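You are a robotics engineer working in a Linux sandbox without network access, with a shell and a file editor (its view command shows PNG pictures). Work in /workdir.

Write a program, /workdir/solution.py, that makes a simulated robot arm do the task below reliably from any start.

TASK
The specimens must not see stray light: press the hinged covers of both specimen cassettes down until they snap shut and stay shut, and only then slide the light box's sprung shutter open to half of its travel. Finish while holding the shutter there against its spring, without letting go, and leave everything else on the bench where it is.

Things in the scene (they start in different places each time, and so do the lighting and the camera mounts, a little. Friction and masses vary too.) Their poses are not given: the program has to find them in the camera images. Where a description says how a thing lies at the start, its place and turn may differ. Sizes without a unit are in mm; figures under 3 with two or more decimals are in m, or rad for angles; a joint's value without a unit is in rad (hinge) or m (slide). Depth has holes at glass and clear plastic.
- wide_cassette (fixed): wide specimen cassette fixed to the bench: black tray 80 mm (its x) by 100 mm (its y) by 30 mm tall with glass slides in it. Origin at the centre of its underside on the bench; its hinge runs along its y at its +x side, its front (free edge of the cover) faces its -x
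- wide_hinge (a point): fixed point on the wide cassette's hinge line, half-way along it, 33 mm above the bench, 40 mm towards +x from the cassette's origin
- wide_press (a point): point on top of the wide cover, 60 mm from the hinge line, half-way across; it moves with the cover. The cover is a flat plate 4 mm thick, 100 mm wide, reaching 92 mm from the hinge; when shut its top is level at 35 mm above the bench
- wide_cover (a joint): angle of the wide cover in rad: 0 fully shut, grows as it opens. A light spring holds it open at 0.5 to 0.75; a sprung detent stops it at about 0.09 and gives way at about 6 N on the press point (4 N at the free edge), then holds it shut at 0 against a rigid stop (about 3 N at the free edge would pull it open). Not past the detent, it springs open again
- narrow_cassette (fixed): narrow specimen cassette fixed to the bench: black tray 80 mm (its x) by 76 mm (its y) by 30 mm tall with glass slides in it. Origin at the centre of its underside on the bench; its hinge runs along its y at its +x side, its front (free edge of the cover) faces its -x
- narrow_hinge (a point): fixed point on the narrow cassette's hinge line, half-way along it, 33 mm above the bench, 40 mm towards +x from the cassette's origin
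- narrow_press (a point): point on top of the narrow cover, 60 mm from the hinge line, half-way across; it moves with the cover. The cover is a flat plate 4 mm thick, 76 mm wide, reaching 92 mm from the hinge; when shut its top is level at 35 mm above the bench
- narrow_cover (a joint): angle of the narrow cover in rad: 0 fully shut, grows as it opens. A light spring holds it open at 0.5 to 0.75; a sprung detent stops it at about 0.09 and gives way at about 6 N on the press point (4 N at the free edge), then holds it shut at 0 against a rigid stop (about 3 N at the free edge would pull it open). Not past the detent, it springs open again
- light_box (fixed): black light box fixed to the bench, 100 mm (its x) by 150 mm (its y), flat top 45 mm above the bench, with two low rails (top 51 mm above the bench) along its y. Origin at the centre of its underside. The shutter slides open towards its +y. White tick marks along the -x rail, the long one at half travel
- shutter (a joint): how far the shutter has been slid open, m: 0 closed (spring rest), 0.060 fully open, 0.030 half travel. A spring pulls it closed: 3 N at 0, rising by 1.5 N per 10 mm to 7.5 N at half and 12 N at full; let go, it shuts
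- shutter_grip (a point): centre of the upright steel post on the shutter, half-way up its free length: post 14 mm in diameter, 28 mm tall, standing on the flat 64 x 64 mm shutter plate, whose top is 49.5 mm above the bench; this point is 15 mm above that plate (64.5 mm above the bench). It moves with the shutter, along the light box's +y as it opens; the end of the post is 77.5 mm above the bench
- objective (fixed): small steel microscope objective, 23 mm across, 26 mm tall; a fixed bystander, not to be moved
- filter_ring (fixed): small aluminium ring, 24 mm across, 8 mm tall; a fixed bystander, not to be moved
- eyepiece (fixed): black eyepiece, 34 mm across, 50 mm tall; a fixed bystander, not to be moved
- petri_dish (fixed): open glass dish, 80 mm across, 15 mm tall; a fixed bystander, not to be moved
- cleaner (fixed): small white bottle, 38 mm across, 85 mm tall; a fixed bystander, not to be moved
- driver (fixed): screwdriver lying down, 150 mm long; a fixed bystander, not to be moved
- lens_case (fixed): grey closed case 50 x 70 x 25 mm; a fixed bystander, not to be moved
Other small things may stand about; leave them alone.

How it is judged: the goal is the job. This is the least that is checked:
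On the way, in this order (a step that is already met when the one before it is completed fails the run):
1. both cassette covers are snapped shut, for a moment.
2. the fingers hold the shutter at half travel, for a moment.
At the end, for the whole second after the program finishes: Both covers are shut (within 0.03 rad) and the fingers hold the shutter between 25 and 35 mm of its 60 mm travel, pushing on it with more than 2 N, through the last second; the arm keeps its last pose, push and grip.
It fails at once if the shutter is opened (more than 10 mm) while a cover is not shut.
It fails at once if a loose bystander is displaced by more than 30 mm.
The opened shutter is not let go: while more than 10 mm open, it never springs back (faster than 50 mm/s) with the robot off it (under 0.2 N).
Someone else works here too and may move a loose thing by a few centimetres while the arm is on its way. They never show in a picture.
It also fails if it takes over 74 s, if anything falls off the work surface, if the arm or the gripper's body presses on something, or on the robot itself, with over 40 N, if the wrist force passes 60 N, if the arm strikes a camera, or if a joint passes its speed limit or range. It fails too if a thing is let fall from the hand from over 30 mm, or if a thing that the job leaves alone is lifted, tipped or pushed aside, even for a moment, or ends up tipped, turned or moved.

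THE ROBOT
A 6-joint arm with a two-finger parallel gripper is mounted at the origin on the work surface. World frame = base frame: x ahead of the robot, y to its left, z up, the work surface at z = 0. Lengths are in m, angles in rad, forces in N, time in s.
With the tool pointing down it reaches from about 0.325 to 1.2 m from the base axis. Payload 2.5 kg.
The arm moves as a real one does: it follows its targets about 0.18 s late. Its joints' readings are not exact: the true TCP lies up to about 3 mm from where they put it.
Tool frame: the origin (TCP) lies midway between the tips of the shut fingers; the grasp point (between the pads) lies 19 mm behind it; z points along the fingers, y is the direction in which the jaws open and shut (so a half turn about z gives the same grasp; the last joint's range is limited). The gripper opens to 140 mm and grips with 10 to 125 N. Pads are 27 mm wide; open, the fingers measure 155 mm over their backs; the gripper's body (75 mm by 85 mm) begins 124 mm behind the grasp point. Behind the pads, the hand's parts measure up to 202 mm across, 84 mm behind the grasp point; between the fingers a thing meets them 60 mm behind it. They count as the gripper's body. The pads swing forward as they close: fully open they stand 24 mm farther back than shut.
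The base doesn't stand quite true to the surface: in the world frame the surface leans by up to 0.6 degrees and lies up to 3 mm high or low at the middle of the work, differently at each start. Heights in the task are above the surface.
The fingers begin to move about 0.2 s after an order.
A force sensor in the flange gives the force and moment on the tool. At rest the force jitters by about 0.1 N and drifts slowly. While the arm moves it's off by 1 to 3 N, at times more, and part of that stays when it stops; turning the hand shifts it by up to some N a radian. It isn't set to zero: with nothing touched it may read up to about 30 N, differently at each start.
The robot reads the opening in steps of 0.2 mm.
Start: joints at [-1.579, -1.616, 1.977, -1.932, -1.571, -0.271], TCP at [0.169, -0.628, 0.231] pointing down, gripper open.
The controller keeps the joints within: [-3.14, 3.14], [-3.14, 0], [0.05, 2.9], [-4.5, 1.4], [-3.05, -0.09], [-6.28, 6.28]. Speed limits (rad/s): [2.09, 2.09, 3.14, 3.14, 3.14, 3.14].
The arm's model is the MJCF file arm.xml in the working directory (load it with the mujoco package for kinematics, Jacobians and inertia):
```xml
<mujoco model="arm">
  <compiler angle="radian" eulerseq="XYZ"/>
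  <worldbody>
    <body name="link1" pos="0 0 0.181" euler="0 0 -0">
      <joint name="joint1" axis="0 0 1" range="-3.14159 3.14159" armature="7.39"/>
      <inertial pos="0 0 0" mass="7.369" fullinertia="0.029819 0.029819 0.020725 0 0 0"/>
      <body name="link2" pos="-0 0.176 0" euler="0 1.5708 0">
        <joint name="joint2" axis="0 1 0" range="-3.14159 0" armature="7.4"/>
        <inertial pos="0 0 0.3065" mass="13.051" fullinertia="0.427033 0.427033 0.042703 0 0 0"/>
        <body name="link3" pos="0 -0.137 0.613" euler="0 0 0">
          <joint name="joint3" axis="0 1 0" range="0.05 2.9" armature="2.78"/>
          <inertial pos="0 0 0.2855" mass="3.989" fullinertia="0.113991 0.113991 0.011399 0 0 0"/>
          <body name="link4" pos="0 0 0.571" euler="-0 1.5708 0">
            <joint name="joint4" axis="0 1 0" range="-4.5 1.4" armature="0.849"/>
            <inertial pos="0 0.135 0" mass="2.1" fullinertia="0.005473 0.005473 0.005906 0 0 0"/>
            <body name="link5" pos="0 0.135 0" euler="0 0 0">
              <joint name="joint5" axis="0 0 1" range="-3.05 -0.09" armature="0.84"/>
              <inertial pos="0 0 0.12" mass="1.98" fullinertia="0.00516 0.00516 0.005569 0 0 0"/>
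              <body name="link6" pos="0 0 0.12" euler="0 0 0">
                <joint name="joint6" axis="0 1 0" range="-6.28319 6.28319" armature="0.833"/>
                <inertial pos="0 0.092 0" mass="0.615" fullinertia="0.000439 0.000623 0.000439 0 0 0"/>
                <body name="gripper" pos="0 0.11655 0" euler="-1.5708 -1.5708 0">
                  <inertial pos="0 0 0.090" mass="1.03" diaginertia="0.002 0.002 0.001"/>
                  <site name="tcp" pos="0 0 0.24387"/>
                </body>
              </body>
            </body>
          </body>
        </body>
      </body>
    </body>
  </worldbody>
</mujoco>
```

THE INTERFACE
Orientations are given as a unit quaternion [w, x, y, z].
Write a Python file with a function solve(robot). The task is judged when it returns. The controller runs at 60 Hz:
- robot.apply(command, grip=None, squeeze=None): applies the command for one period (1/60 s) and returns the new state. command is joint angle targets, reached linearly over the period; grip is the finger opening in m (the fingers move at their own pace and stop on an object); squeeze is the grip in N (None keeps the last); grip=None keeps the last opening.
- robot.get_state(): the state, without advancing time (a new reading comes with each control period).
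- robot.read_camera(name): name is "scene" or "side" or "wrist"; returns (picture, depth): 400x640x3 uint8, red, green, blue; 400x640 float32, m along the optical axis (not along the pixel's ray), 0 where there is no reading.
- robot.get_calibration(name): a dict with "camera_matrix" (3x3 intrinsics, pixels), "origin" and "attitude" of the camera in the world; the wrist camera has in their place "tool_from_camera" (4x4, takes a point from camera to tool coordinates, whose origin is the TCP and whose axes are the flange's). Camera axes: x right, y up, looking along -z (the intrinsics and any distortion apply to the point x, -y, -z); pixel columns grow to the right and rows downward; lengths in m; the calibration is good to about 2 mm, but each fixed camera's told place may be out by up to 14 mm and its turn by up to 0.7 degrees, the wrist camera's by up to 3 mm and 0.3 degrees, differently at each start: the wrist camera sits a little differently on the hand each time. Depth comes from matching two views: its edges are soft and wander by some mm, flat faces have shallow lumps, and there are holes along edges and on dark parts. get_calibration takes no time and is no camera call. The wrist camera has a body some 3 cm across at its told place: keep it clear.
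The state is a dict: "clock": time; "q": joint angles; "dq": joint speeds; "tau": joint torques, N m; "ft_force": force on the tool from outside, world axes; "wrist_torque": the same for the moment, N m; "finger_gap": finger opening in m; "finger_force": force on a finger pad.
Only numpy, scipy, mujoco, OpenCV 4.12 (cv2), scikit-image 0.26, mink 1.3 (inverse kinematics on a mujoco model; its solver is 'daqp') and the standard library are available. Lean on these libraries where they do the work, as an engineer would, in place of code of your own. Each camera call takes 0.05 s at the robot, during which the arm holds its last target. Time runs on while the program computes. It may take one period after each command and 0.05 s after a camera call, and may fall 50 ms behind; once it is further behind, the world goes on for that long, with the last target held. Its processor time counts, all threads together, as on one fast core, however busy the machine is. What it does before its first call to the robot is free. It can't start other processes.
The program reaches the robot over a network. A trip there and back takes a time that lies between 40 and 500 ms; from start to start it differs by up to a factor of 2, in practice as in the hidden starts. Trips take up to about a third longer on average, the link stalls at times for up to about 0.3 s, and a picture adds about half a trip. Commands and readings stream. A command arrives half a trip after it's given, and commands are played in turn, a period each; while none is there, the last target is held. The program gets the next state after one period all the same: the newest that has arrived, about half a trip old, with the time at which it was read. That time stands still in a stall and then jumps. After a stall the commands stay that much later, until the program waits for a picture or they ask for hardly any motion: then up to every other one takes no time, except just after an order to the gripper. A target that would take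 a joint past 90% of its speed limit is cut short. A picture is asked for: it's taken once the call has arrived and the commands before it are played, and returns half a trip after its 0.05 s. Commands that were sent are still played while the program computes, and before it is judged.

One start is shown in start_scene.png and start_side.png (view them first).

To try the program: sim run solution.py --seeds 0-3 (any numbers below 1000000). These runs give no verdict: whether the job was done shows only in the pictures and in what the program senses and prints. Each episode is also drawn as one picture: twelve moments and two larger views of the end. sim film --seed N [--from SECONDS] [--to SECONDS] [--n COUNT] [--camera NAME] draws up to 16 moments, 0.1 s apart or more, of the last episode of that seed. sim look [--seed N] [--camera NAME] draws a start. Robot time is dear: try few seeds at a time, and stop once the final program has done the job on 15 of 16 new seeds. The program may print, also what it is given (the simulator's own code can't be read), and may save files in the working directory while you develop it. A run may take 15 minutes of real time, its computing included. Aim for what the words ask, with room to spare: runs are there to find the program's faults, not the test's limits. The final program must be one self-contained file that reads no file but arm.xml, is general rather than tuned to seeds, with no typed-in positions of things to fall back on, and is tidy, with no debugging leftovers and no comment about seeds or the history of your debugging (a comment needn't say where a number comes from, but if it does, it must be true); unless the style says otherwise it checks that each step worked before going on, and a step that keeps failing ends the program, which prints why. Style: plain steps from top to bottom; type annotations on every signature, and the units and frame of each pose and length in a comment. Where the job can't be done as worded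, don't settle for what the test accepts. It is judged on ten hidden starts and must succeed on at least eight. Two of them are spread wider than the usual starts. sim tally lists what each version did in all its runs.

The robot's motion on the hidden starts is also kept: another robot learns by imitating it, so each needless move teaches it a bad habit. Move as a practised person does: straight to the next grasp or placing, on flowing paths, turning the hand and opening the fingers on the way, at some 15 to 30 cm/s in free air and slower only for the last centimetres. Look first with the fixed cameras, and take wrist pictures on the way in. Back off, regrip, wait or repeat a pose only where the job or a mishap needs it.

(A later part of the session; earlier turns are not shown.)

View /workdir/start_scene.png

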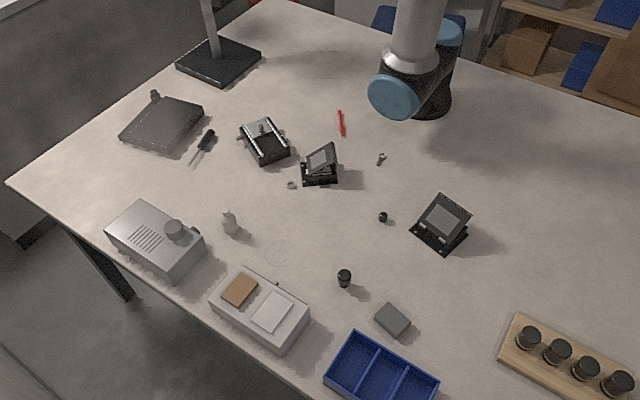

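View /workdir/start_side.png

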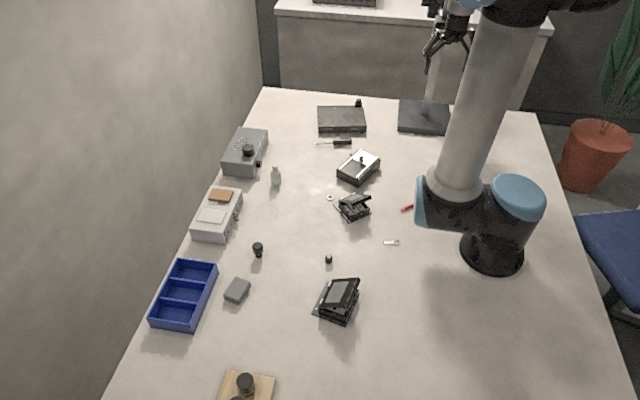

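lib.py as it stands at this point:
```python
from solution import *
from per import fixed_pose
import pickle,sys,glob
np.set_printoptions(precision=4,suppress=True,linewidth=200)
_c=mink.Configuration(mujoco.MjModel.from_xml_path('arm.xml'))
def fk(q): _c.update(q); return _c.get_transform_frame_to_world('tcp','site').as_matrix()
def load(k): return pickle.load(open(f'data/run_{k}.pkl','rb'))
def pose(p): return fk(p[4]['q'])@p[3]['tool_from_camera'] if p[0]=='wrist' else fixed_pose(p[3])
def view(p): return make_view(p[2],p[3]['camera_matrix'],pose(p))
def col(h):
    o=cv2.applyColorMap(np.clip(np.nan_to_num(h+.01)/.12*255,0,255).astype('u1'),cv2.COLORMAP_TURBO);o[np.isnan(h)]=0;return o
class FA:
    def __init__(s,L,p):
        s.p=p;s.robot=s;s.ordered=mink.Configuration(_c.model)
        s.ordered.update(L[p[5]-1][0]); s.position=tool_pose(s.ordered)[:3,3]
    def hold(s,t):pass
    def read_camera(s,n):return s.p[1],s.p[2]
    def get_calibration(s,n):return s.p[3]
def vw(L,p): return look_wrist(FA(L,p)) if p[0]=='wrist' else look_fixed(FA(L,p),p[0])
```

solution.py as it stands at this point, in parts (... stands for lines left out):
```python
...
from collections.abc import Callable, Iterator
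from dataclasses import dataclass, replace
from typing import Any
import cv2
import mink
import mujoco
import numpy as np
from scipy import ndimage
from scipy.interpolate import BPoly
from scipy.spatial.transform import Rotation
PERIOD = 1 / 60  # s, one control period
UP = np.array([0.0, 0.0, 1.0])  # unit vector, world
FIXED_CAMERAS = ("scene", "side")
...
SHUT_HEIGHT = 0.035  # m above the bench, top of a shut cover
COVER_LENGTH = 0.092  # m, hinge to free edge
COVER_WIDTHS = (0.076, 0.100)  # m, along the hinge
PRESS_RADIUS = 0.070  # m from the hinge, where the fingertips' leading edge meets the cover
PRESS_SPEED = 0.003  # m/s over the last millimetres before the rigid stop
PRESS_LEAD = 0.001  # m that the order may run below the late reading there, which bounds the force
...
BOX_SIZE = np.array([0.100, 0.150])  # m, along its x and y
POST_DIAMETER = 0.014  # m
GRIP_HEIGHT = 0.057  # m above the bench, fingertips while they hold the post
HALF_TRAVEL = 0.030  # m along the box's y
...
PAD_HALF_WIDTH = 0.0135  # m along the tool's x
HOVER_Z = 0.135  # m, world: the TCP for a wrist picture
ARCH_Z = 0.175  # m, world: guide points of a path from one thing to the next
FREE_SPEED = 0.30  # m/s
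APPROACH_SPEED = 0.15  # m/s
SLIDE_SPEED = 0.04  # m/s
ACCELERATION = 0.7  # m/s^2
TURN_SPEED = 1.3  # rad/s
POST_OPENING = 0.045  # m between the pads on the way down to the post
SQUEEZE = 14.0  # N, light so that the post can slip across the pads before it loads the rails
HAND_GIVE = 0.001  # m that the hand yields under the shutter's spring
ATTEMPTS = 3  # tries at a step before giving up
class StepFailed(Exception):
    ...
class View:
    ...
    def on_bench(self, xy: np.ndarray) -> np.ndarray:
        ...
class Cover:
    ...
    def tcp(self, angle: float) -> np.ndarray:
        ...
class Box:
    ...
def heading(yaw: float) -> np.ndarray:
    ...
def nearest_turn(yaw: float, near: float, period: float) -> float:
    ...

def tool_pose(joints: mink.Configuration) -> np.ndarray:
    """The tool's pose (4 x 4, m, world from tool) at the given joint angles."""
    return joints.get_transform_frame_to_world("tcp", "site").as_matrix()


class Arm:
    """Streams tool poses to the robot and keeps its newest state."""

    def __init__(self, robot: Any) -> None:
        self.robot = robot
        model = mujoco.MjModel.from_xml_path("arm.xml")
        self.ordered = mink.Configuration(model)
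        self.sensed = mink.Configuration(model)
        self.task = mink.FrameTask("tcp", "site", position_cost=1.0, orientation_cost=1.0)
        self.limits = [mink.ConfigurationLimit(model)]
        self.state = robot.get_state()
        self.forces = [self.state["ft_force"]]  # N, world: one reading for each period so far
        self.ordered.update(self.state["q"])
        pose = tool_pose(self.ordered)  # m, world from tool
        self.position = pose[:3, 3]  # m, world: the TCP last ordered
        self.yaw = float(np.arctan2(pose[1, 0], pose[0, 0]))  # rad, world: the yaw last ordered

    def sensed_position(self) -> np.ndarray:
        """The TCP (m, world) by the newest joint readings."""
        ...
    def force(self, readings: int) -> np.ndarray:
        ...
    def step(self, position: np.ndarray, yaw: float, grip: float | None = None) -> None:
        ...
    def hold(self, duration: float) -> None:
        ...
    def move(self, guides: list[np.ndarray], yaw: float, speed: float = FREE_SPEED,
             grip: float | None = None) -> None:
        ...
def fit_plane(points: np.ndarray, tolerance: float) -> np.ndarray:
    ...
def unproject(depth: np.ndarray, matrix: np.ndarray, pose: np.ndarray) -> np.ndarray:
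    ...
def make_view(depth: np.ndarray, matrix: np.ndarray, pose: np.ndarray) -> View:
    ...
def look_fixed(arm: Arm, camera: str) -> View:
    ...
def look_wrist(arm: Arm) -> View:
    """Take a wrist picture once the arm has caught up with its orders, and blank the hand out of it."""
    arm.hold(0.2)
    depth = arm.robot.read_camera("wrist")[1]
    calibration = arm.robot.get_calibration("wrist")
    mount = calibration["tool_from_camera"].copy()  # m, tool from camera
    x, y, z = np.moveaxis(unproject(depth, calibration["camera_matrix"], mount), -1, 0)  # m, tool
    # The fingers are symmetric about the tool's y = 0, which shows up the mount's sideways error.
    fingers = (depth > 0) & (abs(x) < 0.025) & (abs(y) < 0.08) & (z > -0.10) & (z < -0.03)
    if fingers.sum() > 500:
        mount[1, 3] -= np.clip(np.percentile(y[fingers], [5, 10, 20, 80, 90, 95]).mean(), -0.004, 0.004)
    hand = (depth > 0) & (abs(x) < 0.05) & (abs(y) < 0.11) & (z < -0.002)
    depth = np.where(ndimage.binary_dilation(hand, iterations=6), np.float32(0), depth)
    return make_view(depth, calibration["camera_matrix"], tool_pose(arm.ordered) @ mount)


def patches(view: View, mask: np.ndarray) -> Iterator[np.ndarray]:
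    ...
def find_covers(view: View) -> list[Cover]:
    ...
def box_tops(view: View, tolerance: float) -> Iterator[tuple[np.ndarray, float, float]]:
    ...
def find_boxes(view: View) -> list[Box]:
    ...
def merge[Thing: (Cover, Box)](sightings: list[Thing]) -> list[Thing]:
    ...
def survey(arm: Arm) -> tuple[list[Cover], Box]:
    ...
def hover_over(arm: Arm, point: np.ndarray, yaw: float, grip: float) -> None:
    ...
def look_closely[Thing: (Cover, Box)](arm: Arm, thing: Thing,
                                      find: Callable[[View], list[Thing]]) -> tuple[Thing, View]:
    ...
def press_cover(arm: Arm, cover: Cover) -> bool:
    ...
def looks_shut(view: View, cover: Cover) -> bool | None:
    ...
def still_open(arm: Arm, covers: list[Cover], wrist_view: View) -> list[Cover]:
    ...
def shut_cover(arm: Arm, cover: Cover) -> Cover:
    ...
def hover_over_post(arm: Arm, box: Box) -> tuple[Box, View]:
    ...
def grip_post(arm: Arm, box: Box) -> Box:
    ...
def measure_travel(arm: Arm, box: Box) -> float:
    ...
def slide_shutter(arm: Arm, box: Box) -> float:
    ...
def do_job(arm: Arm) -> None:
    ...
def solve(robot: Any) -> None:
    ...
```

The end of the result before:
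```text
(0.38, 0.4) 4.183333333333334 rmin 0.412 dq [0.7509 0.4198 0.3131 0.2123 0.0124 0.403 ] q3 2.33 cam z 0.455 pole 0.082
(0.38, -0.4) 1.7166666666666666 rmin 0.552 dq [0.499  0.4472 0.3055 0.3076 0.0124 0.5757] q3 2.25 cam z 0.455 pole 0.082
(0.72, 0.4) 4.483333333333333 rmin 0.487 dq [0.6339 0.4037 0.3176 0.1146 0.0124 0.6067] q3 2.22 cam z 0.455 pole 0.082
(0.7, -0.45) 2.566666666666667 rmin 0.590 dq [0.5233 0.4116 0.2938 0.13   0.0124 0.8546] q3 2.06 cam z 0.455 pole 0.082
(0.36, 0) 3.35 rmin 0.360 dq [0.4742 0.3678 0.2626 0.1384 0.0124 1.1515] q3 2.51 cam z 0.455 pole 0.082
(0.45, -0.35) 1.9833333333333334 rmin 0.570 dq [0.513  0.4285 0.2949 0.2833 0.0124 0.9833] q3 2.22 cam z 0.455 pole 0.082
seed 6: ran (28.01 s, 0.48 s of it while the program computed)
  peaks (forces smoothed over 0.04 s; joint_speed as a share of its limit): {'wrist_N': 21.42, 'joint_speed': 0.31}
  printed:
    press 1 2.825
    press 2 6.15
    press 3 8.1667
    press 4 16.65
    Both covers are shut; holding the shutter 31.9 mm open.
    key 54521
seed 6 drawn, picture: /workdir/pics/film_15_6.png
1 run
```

```bash
cd /workdir; awk 'length>120' solution.py; sed -n '1,50p;255,470p' solution.py; sim run solution.py --seeds 100-103
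```

```text
"""Snap both cassette covers shut, then slide the light box's shutter to half travel and hold it.

Lengths are in m, angles in rad, forces in N and times in s. "World" is the robot's base frame.
A "height" is measured from the bench surface, a "z" from the world's origin. The tool always
points straight down, so a tool pose is a TCP position and a yaw (the heading of the tool's x).
"""
from collections.abc import Callable, Iterator
from dataclasses import dataclass, replace
from typing import Any

import cv2
import mink
import mujoco
import numpy as np
from scipy import ndimage
from scipy.interpolate import BPoly
from scipy.spatial.transform import Rotation

PERIOD = 1 / 60  # s, one control period
UP = np.array([0.0, 0.0, 1.0])  # unit vector, world
FIXED_CAMERAS = ("scene", "side")

# The cassettes.
SHUT_HEIGHT = 0.035  # m above the bench, top of a shut cover
COVER_LENGTH = 0.092  # m, hinge to free edge
COVER_WIDTHS = (0.076, 0.100)  # m, along the hinge
PRESS_RADIUS = 0.070  # m from the hinge, where the fingertips' leading edge meets the cover
PRESS_SPEED = 0.003  # m/s over the last millimetres before the rigid stop
PRESS_LEAD = 0.001  # m that the order may run below the late reading there, which bounds the force

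# The light box.
BOX_SIZE = np.array([0.100, 0.150])  # m, along its x and y
POST_DIAMETER = 0.014  # m
GRIP_HEIGHT = 0.057  # m above the bench, fingertips while they hold the post
HALF_TRAVEL = 0.030  # m along the box's y

# The hand and its motion.
PAD_HALF_WIDTH = 0.0135  # m along the tool's x
HOVER_Z = 0.135  # m, world: the TCP for a wrist picture
ARCH_Z = 0.175  # m, world: guide points of a path from one thing to the next
FREE_SPEED = 0.30  # m/s
APPROACH_SPEED = 0.15  # m/s
SLIDE_SPEED = 0.04  # m/s
ACCELERATION = 0.7  # m/s^2
TURN_SPEED = 1.3  # rad/s
POST_OPENING = 0.045  # m between the pads on the way down to the post
SQUEEZE = 14.0  # N, light so that the post can slip across the pads before it loads the rails
HAND_GIVE = 0.001  # m that the hand yields under the shutter's spring
ATTEMPTS = 3  # tries at a step before giving up

        sides = np.percentile(plate[:, :2] @ across, [1, 99])  # m from the world's origin along `across`
        hinge = (plane[2] - SHUT_HEIGHT) / np.tan(angle)  # m from the world's origin along `forward`
        length = (hinge - np.percentile(plate[:, :2] @ forward, 1)) / np.cos(angle)  # m
        misfit = abs(length - COVER_LENGTH) + min(abs(np.ptp(sides) - width) for width in COVER_WIDTHS)  # m
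        if misfit < 0.04:
            covers.append(Cover(view.on_bench(hinge * forward + sides.mean() * across), yaw, angle, misfit))
    return covers


def box_tops(view: View, tolerance: float) -> Iterator[tuple[np.ndarray, float, float]]:
    """Level tops within a tolerance (m) of the light box's size.

    Each comes as its centre (xy, m, world), its long axis (rad, world) and its misfit (m).
    """
    height = view.points[..., 2]  # m above the bench
    for patch in patches(view, (height > 0.037) & (height < 0.058) & (view.slope < 0.9)):
        centre, size, degrees = cv2.minAreaRect(patch[:, :2].astype(np.float32))
        misfit = abs(np.sort(size) - BOX_SIZE).sum()  # m
        if misfit < tolerance:
            yield np.array(centre), np.radians(degrees) + (np.pi / 2 if size[1] > size[0] else 0.0), misfit


def find_boxes(view: View) -> list[Box]:
    """The tops like the light box's that carry a post towards one end."""
    height = view.points[..., 2]  # m above the bench
    tall = view.points[(height > 0.060) & (height < 0.090)]
    boxes = []
    for centre, yaw, misfit in box_tops(view, 0.05):
        offsets = tall - np.append(centre, 0.0)  # m, world
        post = tall[(abs(offsets @ heading(yaw)) < 0.05) & (abs(offsets @ heading(yaw + np.pi / 2)) < 0.02)]
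        if len(post) < 3:
            continue
        top = post[post[:, 2] > np.percentile(post[:, 2], 95) - 0.005, :2]  # m, world: the post's end
        if np.ptp(top, axis=0).max() > 2 * POST_DIAMETER:
            continue
        inward = centre - top.mean(axis=0)  # m, world
        yaw = nearest_turn(yaw, np.arctan2(inward[1], inward[0]), np.pi)
        to_centre = inward @ heading(yaw)[:2]  # m
        if to_centre > 0.004:
            boxes.append(Box(view.on_bench(top.mean(axis=0)), yaw, to_centre, misfit))
    return boxes


def merge[Thing: (Cover, Box)](sightings: list[Thing]) -> list[Thing]:
    """One entry for each thing sighted; first those that both cameras saw, then by fit."""
    groups: list[list[Thing]] = []
    for thing in sorted(sightings, key=lambda thing: thing.misfit):
        same = [group for group in groups if np.linalg.norm(group[0].foot - thing.foot) < 0.07]
        if same:
            same[0].append(thing)
        else:
            groups.append([thing])
    groups.sort(key=lambda group: len(group) < 2)
    # The bench is closer to z = 0 than the fixed cameras can tell.
    return [replace(group[0], foot=np.mean([thing.foot for thing in group], axis=0) * (1 - UP)) for group in groups]


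def survey(arm: Arm) -> tuple[list[Cover], Box]:
    """Find the covers and the light box with the fixed cameras; the covers come in the shorter order."""
    for _ in range(ATTEMPTS):
        views = [look_fixed(arm, camera) for camera in FIXED_CAMERAS]
        covers = merge([cover for view in views for cover in find_covers(view)])[:2]
        boxes = merge([box for view in views for box in find_boxes(view)])
        if len(covers) == 2 and boxes:
            covers.sort(key=lambda cover: np.linalg.norm(cover.foot - arm.position)
                        - np.linalg.norm(cover.foot - boxes[0].foot))
            return covers, boxes[0]
    raise StepFailed(f"the fixed cameras show {len(covers)} open covers and {len(boxes)} light boxes")


def hover_over(arm: Arm, point: np.ndarray, yaw: float, grip: float) -> None:
    """Arch over the clutter to hover above a point (m, world).

    On the way the hand turns to the yaw (rad, world) and opens to `grip` (m).
    """
    goal = np.append(point[:2], HOVER_Z)  # m, world
    here = arm.position[:2]  # m, world
    if np.linalg.norm(goal[:2] - here) < 0.05:
        guides = [np.append(here, HOVER_Z)]  # m, world
    elif arm.position[2] < ARCH_Z:
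        guides = [np.append(here, HOVER_Z), np.append(here, ARCH_Z), np.append(goal[:2], ARCH_Z)]
    else:
        # The parked hand has a stand close behind it: it sets off inwards and upwards, then swings round the base.
        midway = heading((np.arctan2(here[1], here[0]) + np.arctan2(goal[1], goal[0])) / 2)
        guides = [np.append(0.8 * here, arm.position[2] + 0.03), np.linalg.norm(here) * midway + arm.position[2] * UP,
                  np.append(goal[:2], ARCH_Z)]
    arm.move([*guides, goal], yaw, grip=grip)


def look_closely[Thing: (Cover, Box)](arm: Arm, thing: Thing,
                                      find: Callable[[View], list[Thing]]) -> tuple[Thing, View]:
    """Find a thing again with the wrist camera; the view that shows it comes with it."""
    for _ in range(ATTEMPTS):
        view = look_wrist(arm)
        found = [seen for seen in find(view) if np.linalg.norm(seen.foot - thing.foot) < 0.04]
        if found:
            return min(found, key=lambda seen: seen.misfit), view
    raise StepFailed(f"the wrist camera shows no {type(thing).__name__.lower()} at {thing.foot.round(3)}")


def press_cover(arm: Arm, cover: Cover) -> bool:
    """Swing a cover down with the shut fingertips and ease it on to its stop; True if the stop was felt."""
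    unloaded = arm.force(12)[2]  # N
    first = len(arm.forces)
    arm.move([cover.tcp(cover.angle), cover.tcp(0.3), cover.tcp(0.045)], arm.yaw, APPROACH_SPEED)
    for _ in range(round(5.0 / PERIOD)):
        # The push rises at the detent, falls as it gives way, and rises again at the stop.
        push = ndimage.median_filter(np.array(arm.forces[first:])[:, 2], 3) - unloaded  # N
        peak = np.maximum.accumulate(push)  # N
        eased = np.flatnonzero((peak > 4.5) & (push < peak - 4.0))
        at_stop = len(eased) > 0 and push[-1] > push[eased[0]:].min() + 4.0
        lead = arm.sensed_position()[2] - arm.position[2]  # m that the order is below the reading
        if push[-1] > 16.0 or (at_stop and lead < 1.5 * PRESS_LEAD):
            return True
        if arm.position[2] < cover.tcp(0.0)[2] - 0.006:
            break
        arm.step(arm.position - np.clip(PRESS_LEAD - lead, 0.0, PRESS_SPEED * PERIOD) * UP, arm.yaw)
    return False


def looks_shut(view: View, cover: Cover) -> bool | None:
    """Whether a view shows the cover lying flat; None if the cover is hidden."""
    middle = cover.tcp(0.0)  # m, world
    near = np.hypot(view.points[..., 0] - middle[0], view.points[..., 1] - middle[1]) < 0.025
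    heights = view.points[near & (view.slope < 1.0), 2]  # m above the bench
    heights = heights[(heights > 0.02) & (heights < 0.115)]
    return None if len(heights) < 60 else bool(np.percentile(heights, 90) < SHUT_HEIGHT + 0.010)


def still_open(arm: Arm, covers: list[Cover], wrist_view: View) -> list[Cover]:
    """The covers seen to stand open.

    A fixed camera is asked only about covers hidden so far; one hidden from all counts as its press left it.
    """
    shut = [looks_shut(wrist_view, cover) for cover in covers]
    for camera in FIXED_CAMERAS:
        if None in shut:
            view = look_fixed(arm, camera)
            shut = [looks_shut(view, cover) if known is None else known for cover, known in zip(covers, shut)]
    return [cover for cover, known in zip(covers, shut) if known is False]


def shut_cover(arm: Arm, cover: Cover) -> Cover:
    """Go to a cover and press it shut; returns the cover as the wrist camera saw it."""
    outward = np.arctan2(cover.foot[1], cover.foot[0])  # rad, world: near the middle of the last joint's range
    hover_over(arm, cover.tcp(cover.angle), nearest_turn(cover.yaw, outward, 2 * np.pi), grip=0.0)
    cover, _ = look_closely(arm, cover, find_covers)
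    for _ in range(ATTEMPTS):
        if press_cover(arm, cover):
            return cover
        hover_over(arm, cover.tcp(cover.angle), arm.yaw, grip=0.0)
        if looks_shut(look_wrist(arm), cover):
            return cover
    raise StepFailed(f"the cover at {cover.foot.round(3)} does not snap shut")


def hover_over_post(arm: Arm, box: Box) -> tuple[Box, View]:
    """Go above the shutter's post with the jaws open along its travel, and look at it from there."""
    hover_over(arm, box.foot, nearest_turn(box.yaw - np.pi / 2, arm.yaw, np.pi), grip=POST_OPENING)
    return look_closely(arm, box, find_boxes)


def grip_post(arm: Arm, box: Box) -> Box:
    """Come down round the post and close on it; returns the box as last seen."""
    for _ in range(ATTEMPTS):
        # Aiming a little ahead of the post keeps the pads from forcing the shutter into its closed stop.
        goal = box.foot + 0.001 * heading(box.yaw) + GRIP_HEIGHT * UP  # m, world
        arm.move([goal + 0.05 * UP, goal + 0.03 * UP, goal], nearest_turn(box.yaw - np.pi / 2, arm.yaw, np.pi),
                 APPROACH_SPEED)
        arm.step(arm.position, arm.yaw, grip=0.0)
        gaps = []  # m
        for _ in range(round(2.5 / PERIOD)):
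            arm.hold(PERIOD)
            gaps.append(arm.state["finger_gap"])
            if len(gaps) >= 8 and np.allclose(gaps[-8:], POST_DIAMETER, atol=0.004):
                return box
        arm.step(arm.position, arm.yaw, grip=POST_OPENING)
        arm.hold(0.5)
        box, _ = hover_over_post(arm, box)
    raise StepFailed("the fingers do not close on the shutter's post")


def measure_travel(arm: Arm, box: Box) -> float:
    """How far (m) the held shutter is open, by where the wrist camera sees the box under the fingers."""
    for _ in range(ATTEMPTS):
        # The hand hides much of the box's width here.
        for centre, _, _ in box_tops(look_wrist(arm), 0.065):
            offset = arm.position[:2] - centre  # m, world
            if np.linalg.norm(offset) < 0.05:
                return box.to_centre + offset @ heading(box.yaw)[:2]
    raise StepFailed("the wrist camera cannot confirm the shutter's travel; still holding it")


def slide_shutter(arm: Arm, box: Box) -> float:
    """Slide the held shutter to half travel; returns the travel (m) seen there."""
    # Closing pads bear down on the post; rising a hair on the way relieves that.
    goal = box.foot + (HALF_TRAVEL + HAND_GIVE) * heading(box.yaw) + (GRIP_HEIGHT + 0.0005) * UP  # m, world
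    for _ in range(ATTEMPTS):
        arm.move([goal], arm.yaw, SLIDE_SPEED)
        travel = measure_travel(arm, box)  # m
        if abs(arm.state["finger_gap"] - POST_DIAMETER) > 0.004:
            raise StepFailed("the post has slipped out of the fingers")
        if abs(travel - HALF_TRAVEL) < 0.003:
            return travel
        goal = goal + np.clip(0.7 * (HALF_TRAVEL - travel), -0.005, 0.005) * heading(box.yaw)
    raise StepFailed(f"the shutter stays at {travel * 1000:.1f} mm; still holding it")


def do_job(arm: Arm) -> None:
    """The whole job, step by step."""
    # 1. Find everything with the fixed cameras.
    covers, box = survey(arm)

    # 2. Press both covers shut.
    covers = [shut_cover(arm, cover) for cover in covers]

seed 100: ran (17.13 s, 0.17 s of it while the program computed)
  peaks (forces smoothed over 0.04 s; joint_speed as a share of its limit): {'wrist_N': 18.98, 'joint_speed': 0.27}
  printed:
    Both covers are shut; holding the shutter 31.6 mm open.
seed 101: ran (19.09 s, 0.12 s of it while the program computed)
  peaks (forces smoothed over 0.04 s; joint_speed as a share of its limit): {'wrist_N': 19.3, 'joint_speed': 0.28}
  printed:
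    Both covers are shut; holding the shutter 29.9 mm open.
seed 102: ran (16.6 s, 0.12 s of it while the program computed)
  peaks (forces smoothed over 0.04 s; joint_speed as a share of its limit): {'wrist_N': 46.12, 'joint_speed': 0.33}
  printed:
    Both covers are shut; holding the shutter 29.5 mm open.
seed 103: ran (14.56 s, 0.12 s of it while the program computed)
  peaks (forces smoothed over 0.04 s; joint_speed as a share of its limit): {'wrist_N': 19.74, 'joint_speed': 0.32}
  printed:
    Both covers are shut; holding the shutter 31.2 mm open.
seed 100 drawn, picture: /workdir/pics/film_19_100.png
seed 101 drawn, picture: /workdir/pics/film_19_101.png
seed 102 drawn, picture: /workdir/pics/film_19_102.png
seed 103 drawn, picture: /workdir/pics/film_19_103.png
4 run
```

```bash
cd /workdir; cat solution.py wrap.txt > dbg.py; sim run dbg.py --seeds 102; python t5.py 1 v
```

```text
seed 102: ran (16.87 s, 0.33 s of it while the program computed)
  peaks (forces smoothed over 0.04 s; joint_speed as a share of its limit): {'wrist_N': 46.71, 'joint_speed': 0.33}
  printed:
    Both covers are shut; holding the shutter 28.1 mm open.
    key 21947
seed 102 drawn, picture: /workdir/pics/film_20_102.png
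1 run
data/run_21947.pkl [('scene', 0.1), ('side', 0.3), ('wrist', 4.8), ('wrist', 8.7), ('wrist', 12.5), ('scene', 12.7), ('wrist', 15.5)]
  cover [ 0.5012  0.3673 -0.0065] yaw 0.29 ang 0.65 mis 0.006 zmin 4.4 Fz there 34.7 |F|max 38.3, t(<7mm) 0.70
    106.7:0 106.6:0 106.6:-0 106.6:0 106.5:-0 106.1:1 104.8:1 101.9:1 97.4:-0 92.8:0 86.5:1 78.4:2 72.6:-0 65.7:1 58.6:0 52.7:0 43.4:2 36.5:1 30.6:1 23.5:1 16.1:1 12.6:0 8.2:6 6.2:1 4.9:11 4.6:26 4.4:31 4.4:34 4.4:34 4.4:34 4.5:28 4.9:9 5.5:-1 5.5:-1 5.5:-1 5.5:-1
  cover [ 0.6554  0.0002 -0.0091] yaw 0.16 ang 0.59 mis 0.007 zmin 4.7 Fz there 43.1 |F|max 47.4, t(<7mm) 0.50
    109.3:-0 109.2:0 109.1:0 109.1:0 109.1:1 108.8:1 107.7:2 105.1:2 100.9:1 95.3:0 89.1:2 84.9:2 77.0:0 68.8:-1 62.7:0 54.2:1 46.8:-1 39.5:2 33.4:1 26.1:1 18.2:0 13.6:0 9.1:7 6.8:1 5.4:13 4.9:33 4.8:39 4.7:41 4.7:42 4.7:43 4.8:40 5.1:24 5.5:7 7.5:-2 11.4:-1
  box [ 0.5616 -0.3665 -0.011 ] yaw 1.147 toc 0.0124 mis 0.022 Fend [-7.4 -8.3  4.6] Fmax [22.3  8.7 12.7] gap 0.013023999999999999
     12.7583 [ -8.8  -0.2 146.1] [0.  0.1 0.2] 0.045056 0.0
     12.875 [ -8.8  -0.2 146. ] [-0.  -0.3  0.4] 0.045056 0.0
     13.025 [ -8.7  -0.1 145.6] [-0.1  0.2  0.8] 0.045056 0.0
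     13.1583 [ -7.2   0.2 138.8] [-0.7  0.8  1.3] 0.045056 0.0
     13.2917 [ -4.    0.1 122.9] [-0.   1.1  1.8] 0.045056 0.0
     13.425 [ -1.2   0.2 103.9] [-0.8  1.6  0. ] 0.045056 0.0
     13.5333 [ 0.1  0.2 87.9] [-0.1  1.  -0.2] 0.045056 0.0
     13.6833 [ 0.8 -0.  67.7] [-0.2  0.4 -0.3] 0.045056 0.0
     13.825 [ 1.1 -0.2 59.1] [-1.  -0.1 -0.5] 0.045056 0.0
     13.9583 [ 1.  -0.1 57.4] [-0.2  0.2  0.2] 0.024815999999999998 0.0
     14.0917 [ 1.5  0.  57.2] [ 7.3 -3.4  9.3] 0.013023999999999999 17.7
     14.2167 [ 1.5  0.  57.2] [ 7.3 -3.8 10.2] 0.013023999999999999 17.8
     14.3 [ 1.5  0.  57.2] [ 6.9 -3.9  9.6] 0.013023999999999999 17.8
     14.4833 [ 2.   0.  57.3] [-3.7 -2.7  4.5] 0.013023999999999999 17.4
     14.6167 [ 4.8 -0.  57.3] [-3.8 -4.1  4.5] 0.013023999999999999 17.4
     14.7583 [ 9.7 -0.1 57.3] [-5.4 -5.6  5.5] 0.013023999999999999 17.4
     14.8833 [14.6 -0.2 57.3] [-6.3 -5.8  4.9] 0.013023999999999999 17.4
     15.0167 [19.8 -0.3 57.4] [-6.7 -6.7  4. ] 0.013023999999999999 17.5
     15.1583 [25.4 -0.4 57.4] [-7.  -7.4  4.3] 0.013023999999999999 17.5
```

```bash
cd /workdir; cat > t8.py <<'E'
from lib import *
ims=[]
for k in (37037,50351,89654,98789,51872,59249,21947):
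    L,P=load(k);W=[p for p in P if p[0]=='wrist'];F=np.array([l[2]['ft_force'] for l in L]);Z=np.array([fk(l[2]['q'])[2,3] for l in L])
    for a,b in zip(W[:2],W[1:3]):
        c=min(find_covers(vw(L,a)),key=lambda x:np.linalg.norm(x.foot-FA(L,a).position))
        f=F[a[5]:b[5]]-F[a[5]+1];zz=(Z[a[5]:b[5]]-c.tcp(0)[2])*1e3;m=zz.argmin();err=zz[m]+f[m-10:m+10,2].max()/37
        d=a[2];x,y,z=np.moveaxis(unproject(d,a[3]['camera_matrix'],a[3]['tool_from_camera']),-1,0)
        h=(d>0)&(abs(x)<.05)&(abs(y)<.11)&(z<-.002);e=ndimage.binary_erosion(ndimage.binary_closing(h,iterations=2),iterations=4)&h
        g=e&(z>-.1)&(z<-.03)
        print(k,'err %.1f'%err,'footz %.1f'%(c.foot[2]*1e3),'x',np.round(np.percentile(x[g],[50,80])*1e3,1),'z',np.round(np.percentile(z[e],[10,50,90,97])*1e3,1),[round(float(np.median(z[e&(abs(abs(y)-w)<.004)]))*1e3,1) for w in(.02,.03,.04,.05)])
    o=cv2.applyColorMap(np.clip((z+.14)/.15*255,0,255).astype('u1'),cv2.COLORMAP_TURBO);o[~h]=0;ims.append(o[200:,160:480])
ims.append(a[1][200:,160:480,::-1])
cv2.imwrite('pics/a.png',cv2.resize(np.vstack([np.hstack(ims[i:i+2]) for i in (0,2,4,6)]),None,fx=2,fy=2))
E
python t8.py
```

View /workdir/pics/a.png

```text
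37037 err -1.8 footz -1.5 x [14.4 15.2] z [-156.7 -135.3  -88.6  -72.8] [-90.2, -114.4, -141.2, -152.4]
37037 err -1.6 footz -2.9 x [14.4 15.2] z [-156.7 -136.2  -90.2  -73.1] [-94.2, -113.7, -141.2, -152.2]
50351 err 0.5 footz -1.0 x [12.4 13.1] z [-154.9 -132.4  -87.8  -73.9] [-95.6, -114.3, -138.7, -150.2]
50351 err 0.2 footz 1.9 x [12.4 13.2] z [-154.7 -132.5  -86.1  -71.5] [-95.1, -115.0, -139.0, -150.7]
89654 err 0.8 footz -2.2 x [12.9 13.6] z [-155.1 -132.7  -87.   -71.4] [-89.0, -113.7, -139.8, -151.1]
89654 err 0.7 footz -2.6 x [12.9 13.6] z [-155.2 -133.7  -86.9  -71.7] [-88.7, -113.5, -139.8, -151.0]
98789 err 0.9 footz -5.3 x [12.  12.7] z [-154.3 -131.7  -86.   -70.5] [-89.1, -113.2, -139.4, -150.7]
98789 err 0.7 footz -1.0 x [12.  12.7] z [-154.2 -131.6  -85.6  -70.8] [-88.8, -113.2, -138.7, -150.0]
51872 err 3.0 footz -7.3 x [16.1 16.7] z [-157.8 -138.2  -89.5  -72.7] [-111.7, -112.6, -139.9, -151.8]
51872 err 2.7 footz -3.9 x [16.  16.7] z [-158.2 -138.5  -89.   -71.1] [-137.8, -110.8, -139.8, -151.8]
59249 err 3.1 footz -2.1 x [14.6 15.4] z [-156.8 -136.4  -87.4  -72. ] [-95.2, -111.1, -139.1, -151.1]
59249 err 2.9 footz -1.9 x [14.7 15.4] z [-157.  -137.4  -88.1  -72. ] [-100.3, -111.0, -139.8, -151.5]
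21947 err 5.3 footz -6.5 x [15.  15.6] z [-157.3 -137.4  -87.9  -69.7] [-143.9, -109.5, -138.3, -151.4]
21947 err 5.9 footz -9.1 x [14.9 15.6] z [-157.3 -137.4  -88.7  -71.1] [-133.1, -110.1, -138.0, -151.1]
```

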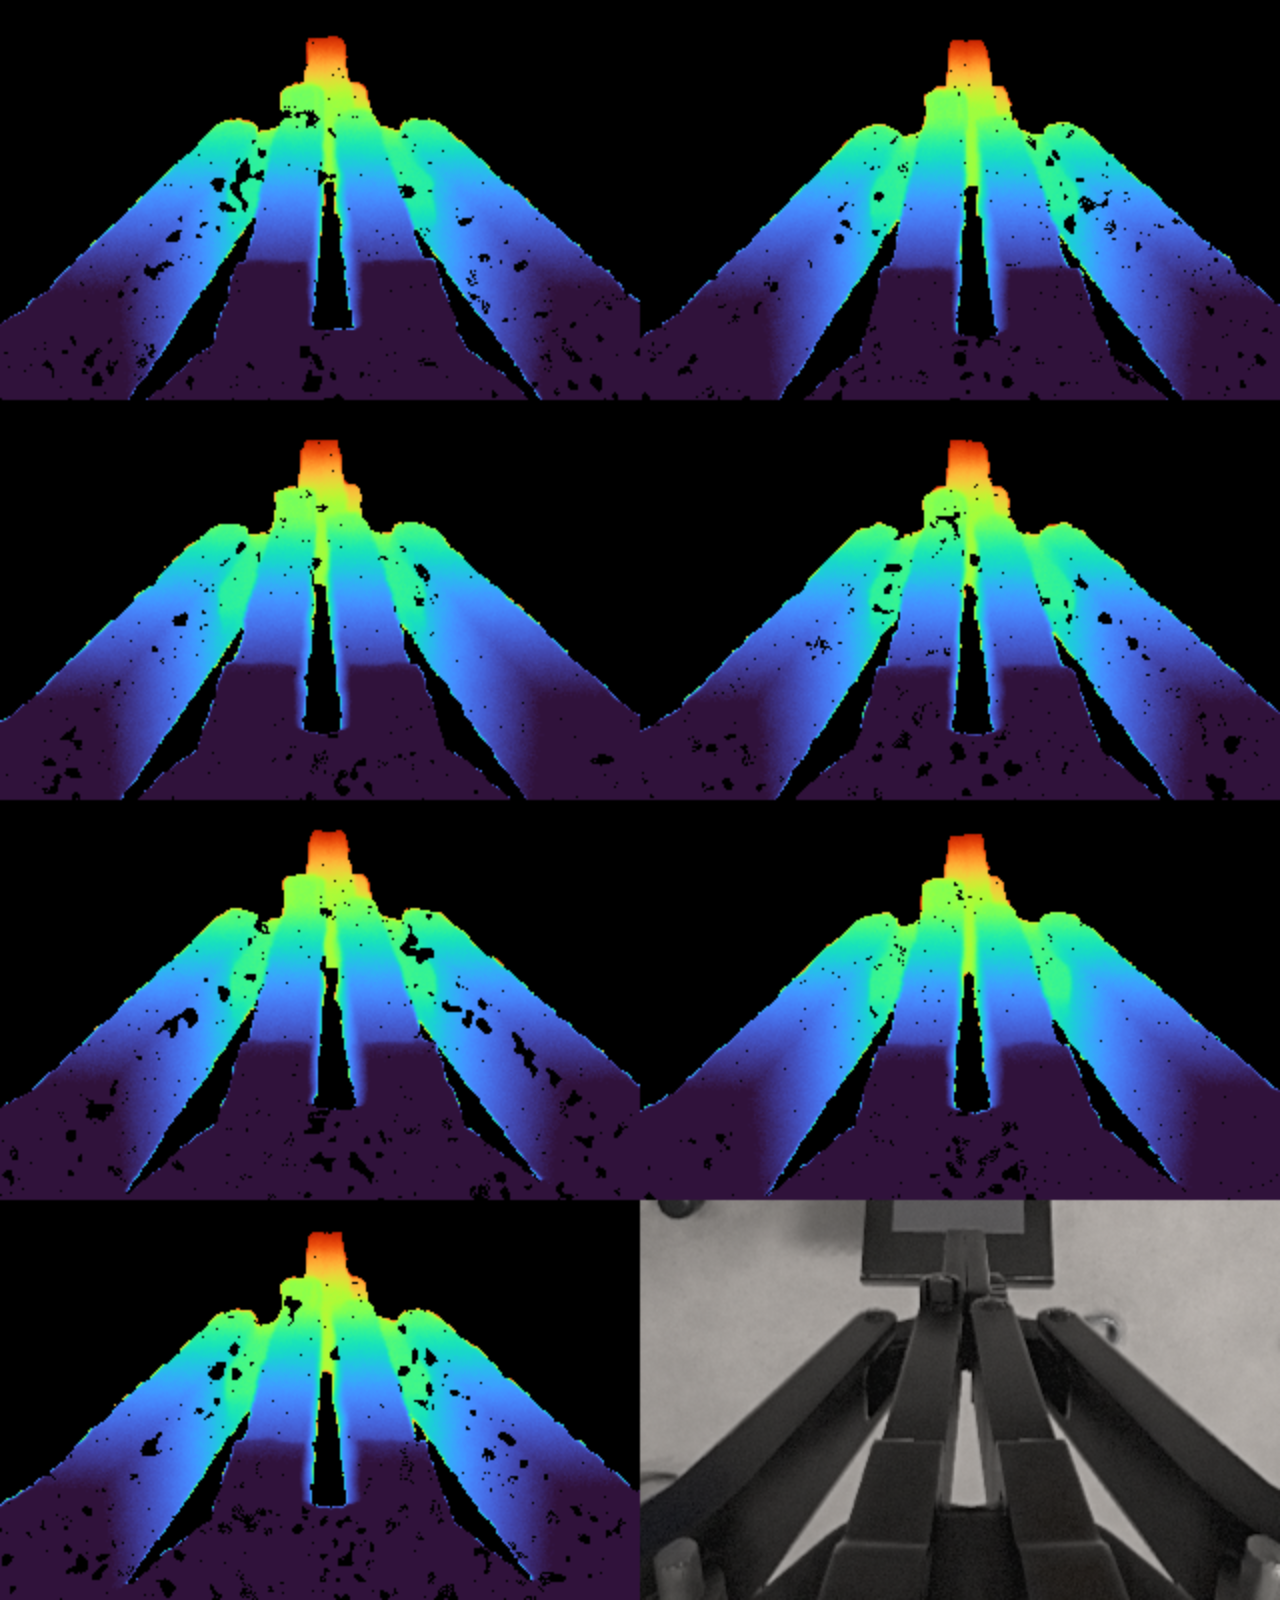

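```bash
cd /workdir; cat > ed.py <<'E'
s=open('solution.py').read()
def rep(a,b):
    global s
    assert s.count(a)==1,a
    s=s.replace(a,b)
a=s.index('def press_cover');b=s.index('def looks_shut')
s=s[:a]+'''def press_cover(arm: Arm, cover: Cover) -> bool:
    """Swing a cover down with the shut fingertips and ease it on to its stop; True if the stop was felt."""
    unloaded = arm.force(12)[2]  # N
    stop_z = cover.tcp(0.0)[2]  # m, world: where the camera puts the stop
    arm.move([cover.tcp(cover.angle), cover.tcp(0.3), cover.tcp(arm.z_doubt / PRESS_RADIUS)], arm.yaw, APPROACH_SPEED)
    peak, trough = 0.0, np.inf  # N
    for _ in range(round(10.0 / PERIOD)):
        # The push rises at the detent, falls as it gives way, and rises again at the stop.
        push = arm.force(3)[2] - unloaded  # N
        z = arm.sensed_position()[2]  # m, world
        peak = max(peak, push)
        if peak > 4.5 and push < peak - 3.5:
            trough = min(trough, push)
        if push > min(trough + 4.0, 16.0):
            arm.z_correction += z - stop_z
            arm.z_doubt = FELT_DOUBT
            return True
        if z < stop_z - SEEN_DOUBT:
            break
        # Readings come late, so the force on the stop is bounded by how far the order runs below them.
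        lead = PRESS_LEAD if np.isfinite(trough) else 1.5 * PRESS_LEAD  # m
        drop = np.clip(arm.position[2] - (z - lead), 0.0, PRESS_SPEED * PERIOD * lead / PRESS_LEAD)  # m
        arm.step(arm.position - drop * UP, arm.yaw)
    return False


'''+s[b:]
rep('''may run below the late reading there, which bounds the force
''','''may run below the reading there
SEEN_DOUBT = 0.0075  # m that the wrist camera may be out in z
FELT_DOUBT = 0.002  # m, the same once a stop has been felt
''')
rep('''the yaw last ordered
''','''the yaw last ordered
        self.z_correction = 0.0  # m along the world's z, from where the wrist camera sees things to where they are felt
        self.z_doubt = SEEN_DOUBT  # m that this correction may be out
''')
rep('''    return make_view(depth, calibration["camera_matrix"], tool_pose(arm.ordered) @ mount)''','''    pose = tool_pose(arm.ordered) @ mount  # m, world from camera
    pose[2, 3] += arm.z_correction
    return make_view(depth, calibration["camera_matrix"], pose)''')
rep('box.foot + 0.001 * heading','box.foot + 0.002 * heading')
rep('''"""Streams tool poses to the robot and keeps its newest state."""''','''"""Streams tool poses to the robot and keeps what it has sensed."""''')
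rep("# rad, world: near the middle of the last joint's range","# rad, world: a yaw far from the last joint's limits")
open('solution.py','w').write(s)
E
python ed.py; awk 'length>120' solution.py; sed -i 's/s.p=p;/s.p=p;s.z_correction=0;/' lib.py; cat solution.py wrap.txt > dbg.py; sim run dbg.py --seeds 102;  sim run dbg.py --seeds 3; python t5.py 2 v | grep -v '^     '
```

```text
seed 102: ran (19.67 s, 0.35 s of it while the program computed)
  peaks (forces smoothed over 0.04 s; joint_speed as a share of its limit): {'wrist_N': 19.03, 'joint_speed': 0.33}
  printed:
    Both covers are shut; holding the shutter 29.6 mm open.
    key 21947
seed 102 drawn, picture: /workdir/pics/film_21_102.png
1 run
seed 3: ran (20.77 s, 0.28 s of it while the program computed)
  peaks (forces smoothed over 0.04 s; joint_speed as a share of its limit): {'wrist_N': 25.67, 'joint_speed': 0.31}
  printed:
    Both covers are shut; holding the shutter 29.2 mm open.
    key 37037
seed 3 drawn, picture: /workdir/pics/film_22_3.png
1 run
data/run_21947.pkl [('scene', 0.1), ('side', 0.4), ('wrist', 4.9), ('wrist', 10.0), ('wrist', 15.3), ('scene', 15.5), ('wrist', 18.2)]
  cover [ 0.5012  0.3674 -0.0068] yaw 0.29 ang 0.65 mis 0.007 zmin 5.1 Fz there 17.7 |F|max 20.0, t(<7mm) 1.20
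    107.0:1 106.9:0 106.9:0 106.8:-0 106.8:1 106.4:1 105.0:1 102.8:1 98.5:1 94.0:1 85.4:1 78.5:-0 73.9:-0 65.8:1 59.8:-0 50.4:1 43.4:1 37.5:1 30.3:1 22.5:1 18.7:1 13.2:0 10.8:1 9.6:9 8.9:6 8.4:5 8.2:4 8.0:4 7.9:4 7.8:4 7.6:3 7.5:4 7.5:4 7.5:4 7.5:4 7.5:4 7.0:2 6.9:2 6.9:2 6.9:2 6.8:2 6.8:2 6.8:1 6.7:2 6.6:1 6.4:2 6.2:0 6.0:1 5.9:1 5.7:0 5.5:0 5.4:3 5.4:6 5.3:9 5.2:12 5.1:16 5.1:18 5.1:15 5.4:2 6.3:-2 7.6:-2 11.8:-1 17.3:-2
  cover [ 0.6548  0.0013 -0.0079] yaw 0.16 ang 0.59 mis 0.007 zmin 4.1 Fz there 16.8 |F|max 19.2, t(<7mm) 1.37
    107.9:-0 107.9:-0 107.9:-0 107.9:0 107.9:-0 107.6:0 107.2:0 104.9:0 101.3:1 96.1:2 91.1:1 82.2:-0 76.3:-0 67.9:0 61.9:0 53.3:-0 46.0:0 42.3:1 31.4:0 24.6:1 18.6:1 14.9:-0 11.3:1 9.6:3 9.0:10 8.5:8 8.1:6 7.9:5 7.8:5 7.7:6 7.6:6 7.4:6 7.3:4 7.1:4 7.1:4 7.1:4 7.1:4 7.1:4 6.6:4 6.5:4 6.5:3 6.4:2 6.3:2 6.3:2 6.2:3 6.1:2 6.0:2 5.8:2 5.7:1 5.5:1 5.4:-0 5.2:-0 5.0:0 4.8:0 4.7:-0 4.5:0 4.4:4 4.4:7 4.3:10 4.2:13 4.1:15 4.1:17 4.2:13 4.5:0 5.6:-0 7.6:-1 11.7:-1 19.2:-3
  box [ 0.561  -0.3655 -0.0101] yaw 1.153 toc 0.0126 mis 0.020 Fend [-8.2 -6.2  2.4] Fmax [8.6 6.6 5.6] gap 0.012848
data/run_37037.pkl [('scene', 0.2), ('side', 0.4), ('wrist', 4.8), ('wrist', 11.4), ('wrist', 16.3), ('scene', 16.6), ('wrist', 19.4)]
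  cover [ 0.5772  0.3045 -0.0015] yaw 0.11 ang 0.62 mis 0.011 zmin -2.3 Fz there 20.7 |F|max 23.7, t(<7mm) 2.95
    101.6:0 101.6:0 101.6:0 101.6:0 101.5:0 101.5:1 101.0:1 99.4:2 94.9:1 91.6:1 86.0:1 79.7:2 71.7:-0 64.6:-1 57.3:0 51.2:1 44.0:1 35.8:1 27.8:1 24.4:-0 17.8:0 12.6:0 10.4:-0 9.3:1 8.4:1 8.0:1 7.9:1 7.7:1 7.6:1 7.5:1 7.3:1 7.1:2 6.9:1 6.6:1 6.4:1 6.2:1 6.0:1 5.8:1 5.7:1 5.4:1 5.2:1 5.0:1 4.8:1 4.5:2 4.3:1 4.0:1 3.8:1 3.6:1 3.4:2 3.4:2 3.4:2 2.9:7 2.7:8 2.6:8 2.4:9 2.3:8 2.1:8 1.9:8 1.7:7 1.4:7 1.2:6 1.0:5 0.8:5 0.6:5 0.3:5 0.1:3 -0.2:2 -0.4:2 -0.4:1 -0.6:1 -0.7:2 -0.8:2 -0.9:1 -1.1:0 -1.3:-0 -1.3:-0 -1.5:-0 -1.7:0 -1.8:0 -1.9:1 -2.0:6 -2.1:10 -2.2:13 -2.2:15 -2.3:19 -2.3:20 -2.3:18 -2.2:11 -1.4:-0 0.6:-1 4.4:-1 10.3:-1
  cover [ 0.543  -0.0911 -0.0028] yaw -0.35 ang 0.60 mis 0.010 zmin -2.4 Fz there 23.5 |F|max 26.7, t(<7mm) 1.80
    102.8:0 102.8:-0 102.8:0 102.8:-0 102.8:0 102.6:1 102.1:1 100.7:0 97.0:0 92.4:1 85.7:-0 80.3:0 74.6:0 65.2:1 60.3:0 51.9:1 44.6:1 39.7:1 31.5:-0 22.3:-0 16.8:0 12.8:0 6.1:-0 3.6:0 2.7:9 1.8:7 1.0:6 0.7:5 0.4:4 0.3:4 0.3:4 0.3:3 0.1:3 -0.1:3 -0.2:2 -0.3:3 -0.4:1 -0.5:2 -0.7:2 -0.7:2 -0.9:1 -1.0:1 -1.2:1 -1.4:1 -1.5:1 -1.7:0 -1.8:0 -2.0:3 -2.1:7 -2.1:12 -2.2:15 -2.3:19 -2.3:23 -2.3:23 -2.2:15 -1.7:-0 -0.5:-1 2.3:-1 7.1:-1
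  box [ 0.5952 -0.3856 -0.0043] yaw 1.164 toc 0.0124 mis 0.022 Fend [-7.4 -1.2 -0.7] Fmax [7.7 3.  6.5] gap 0.012848
```

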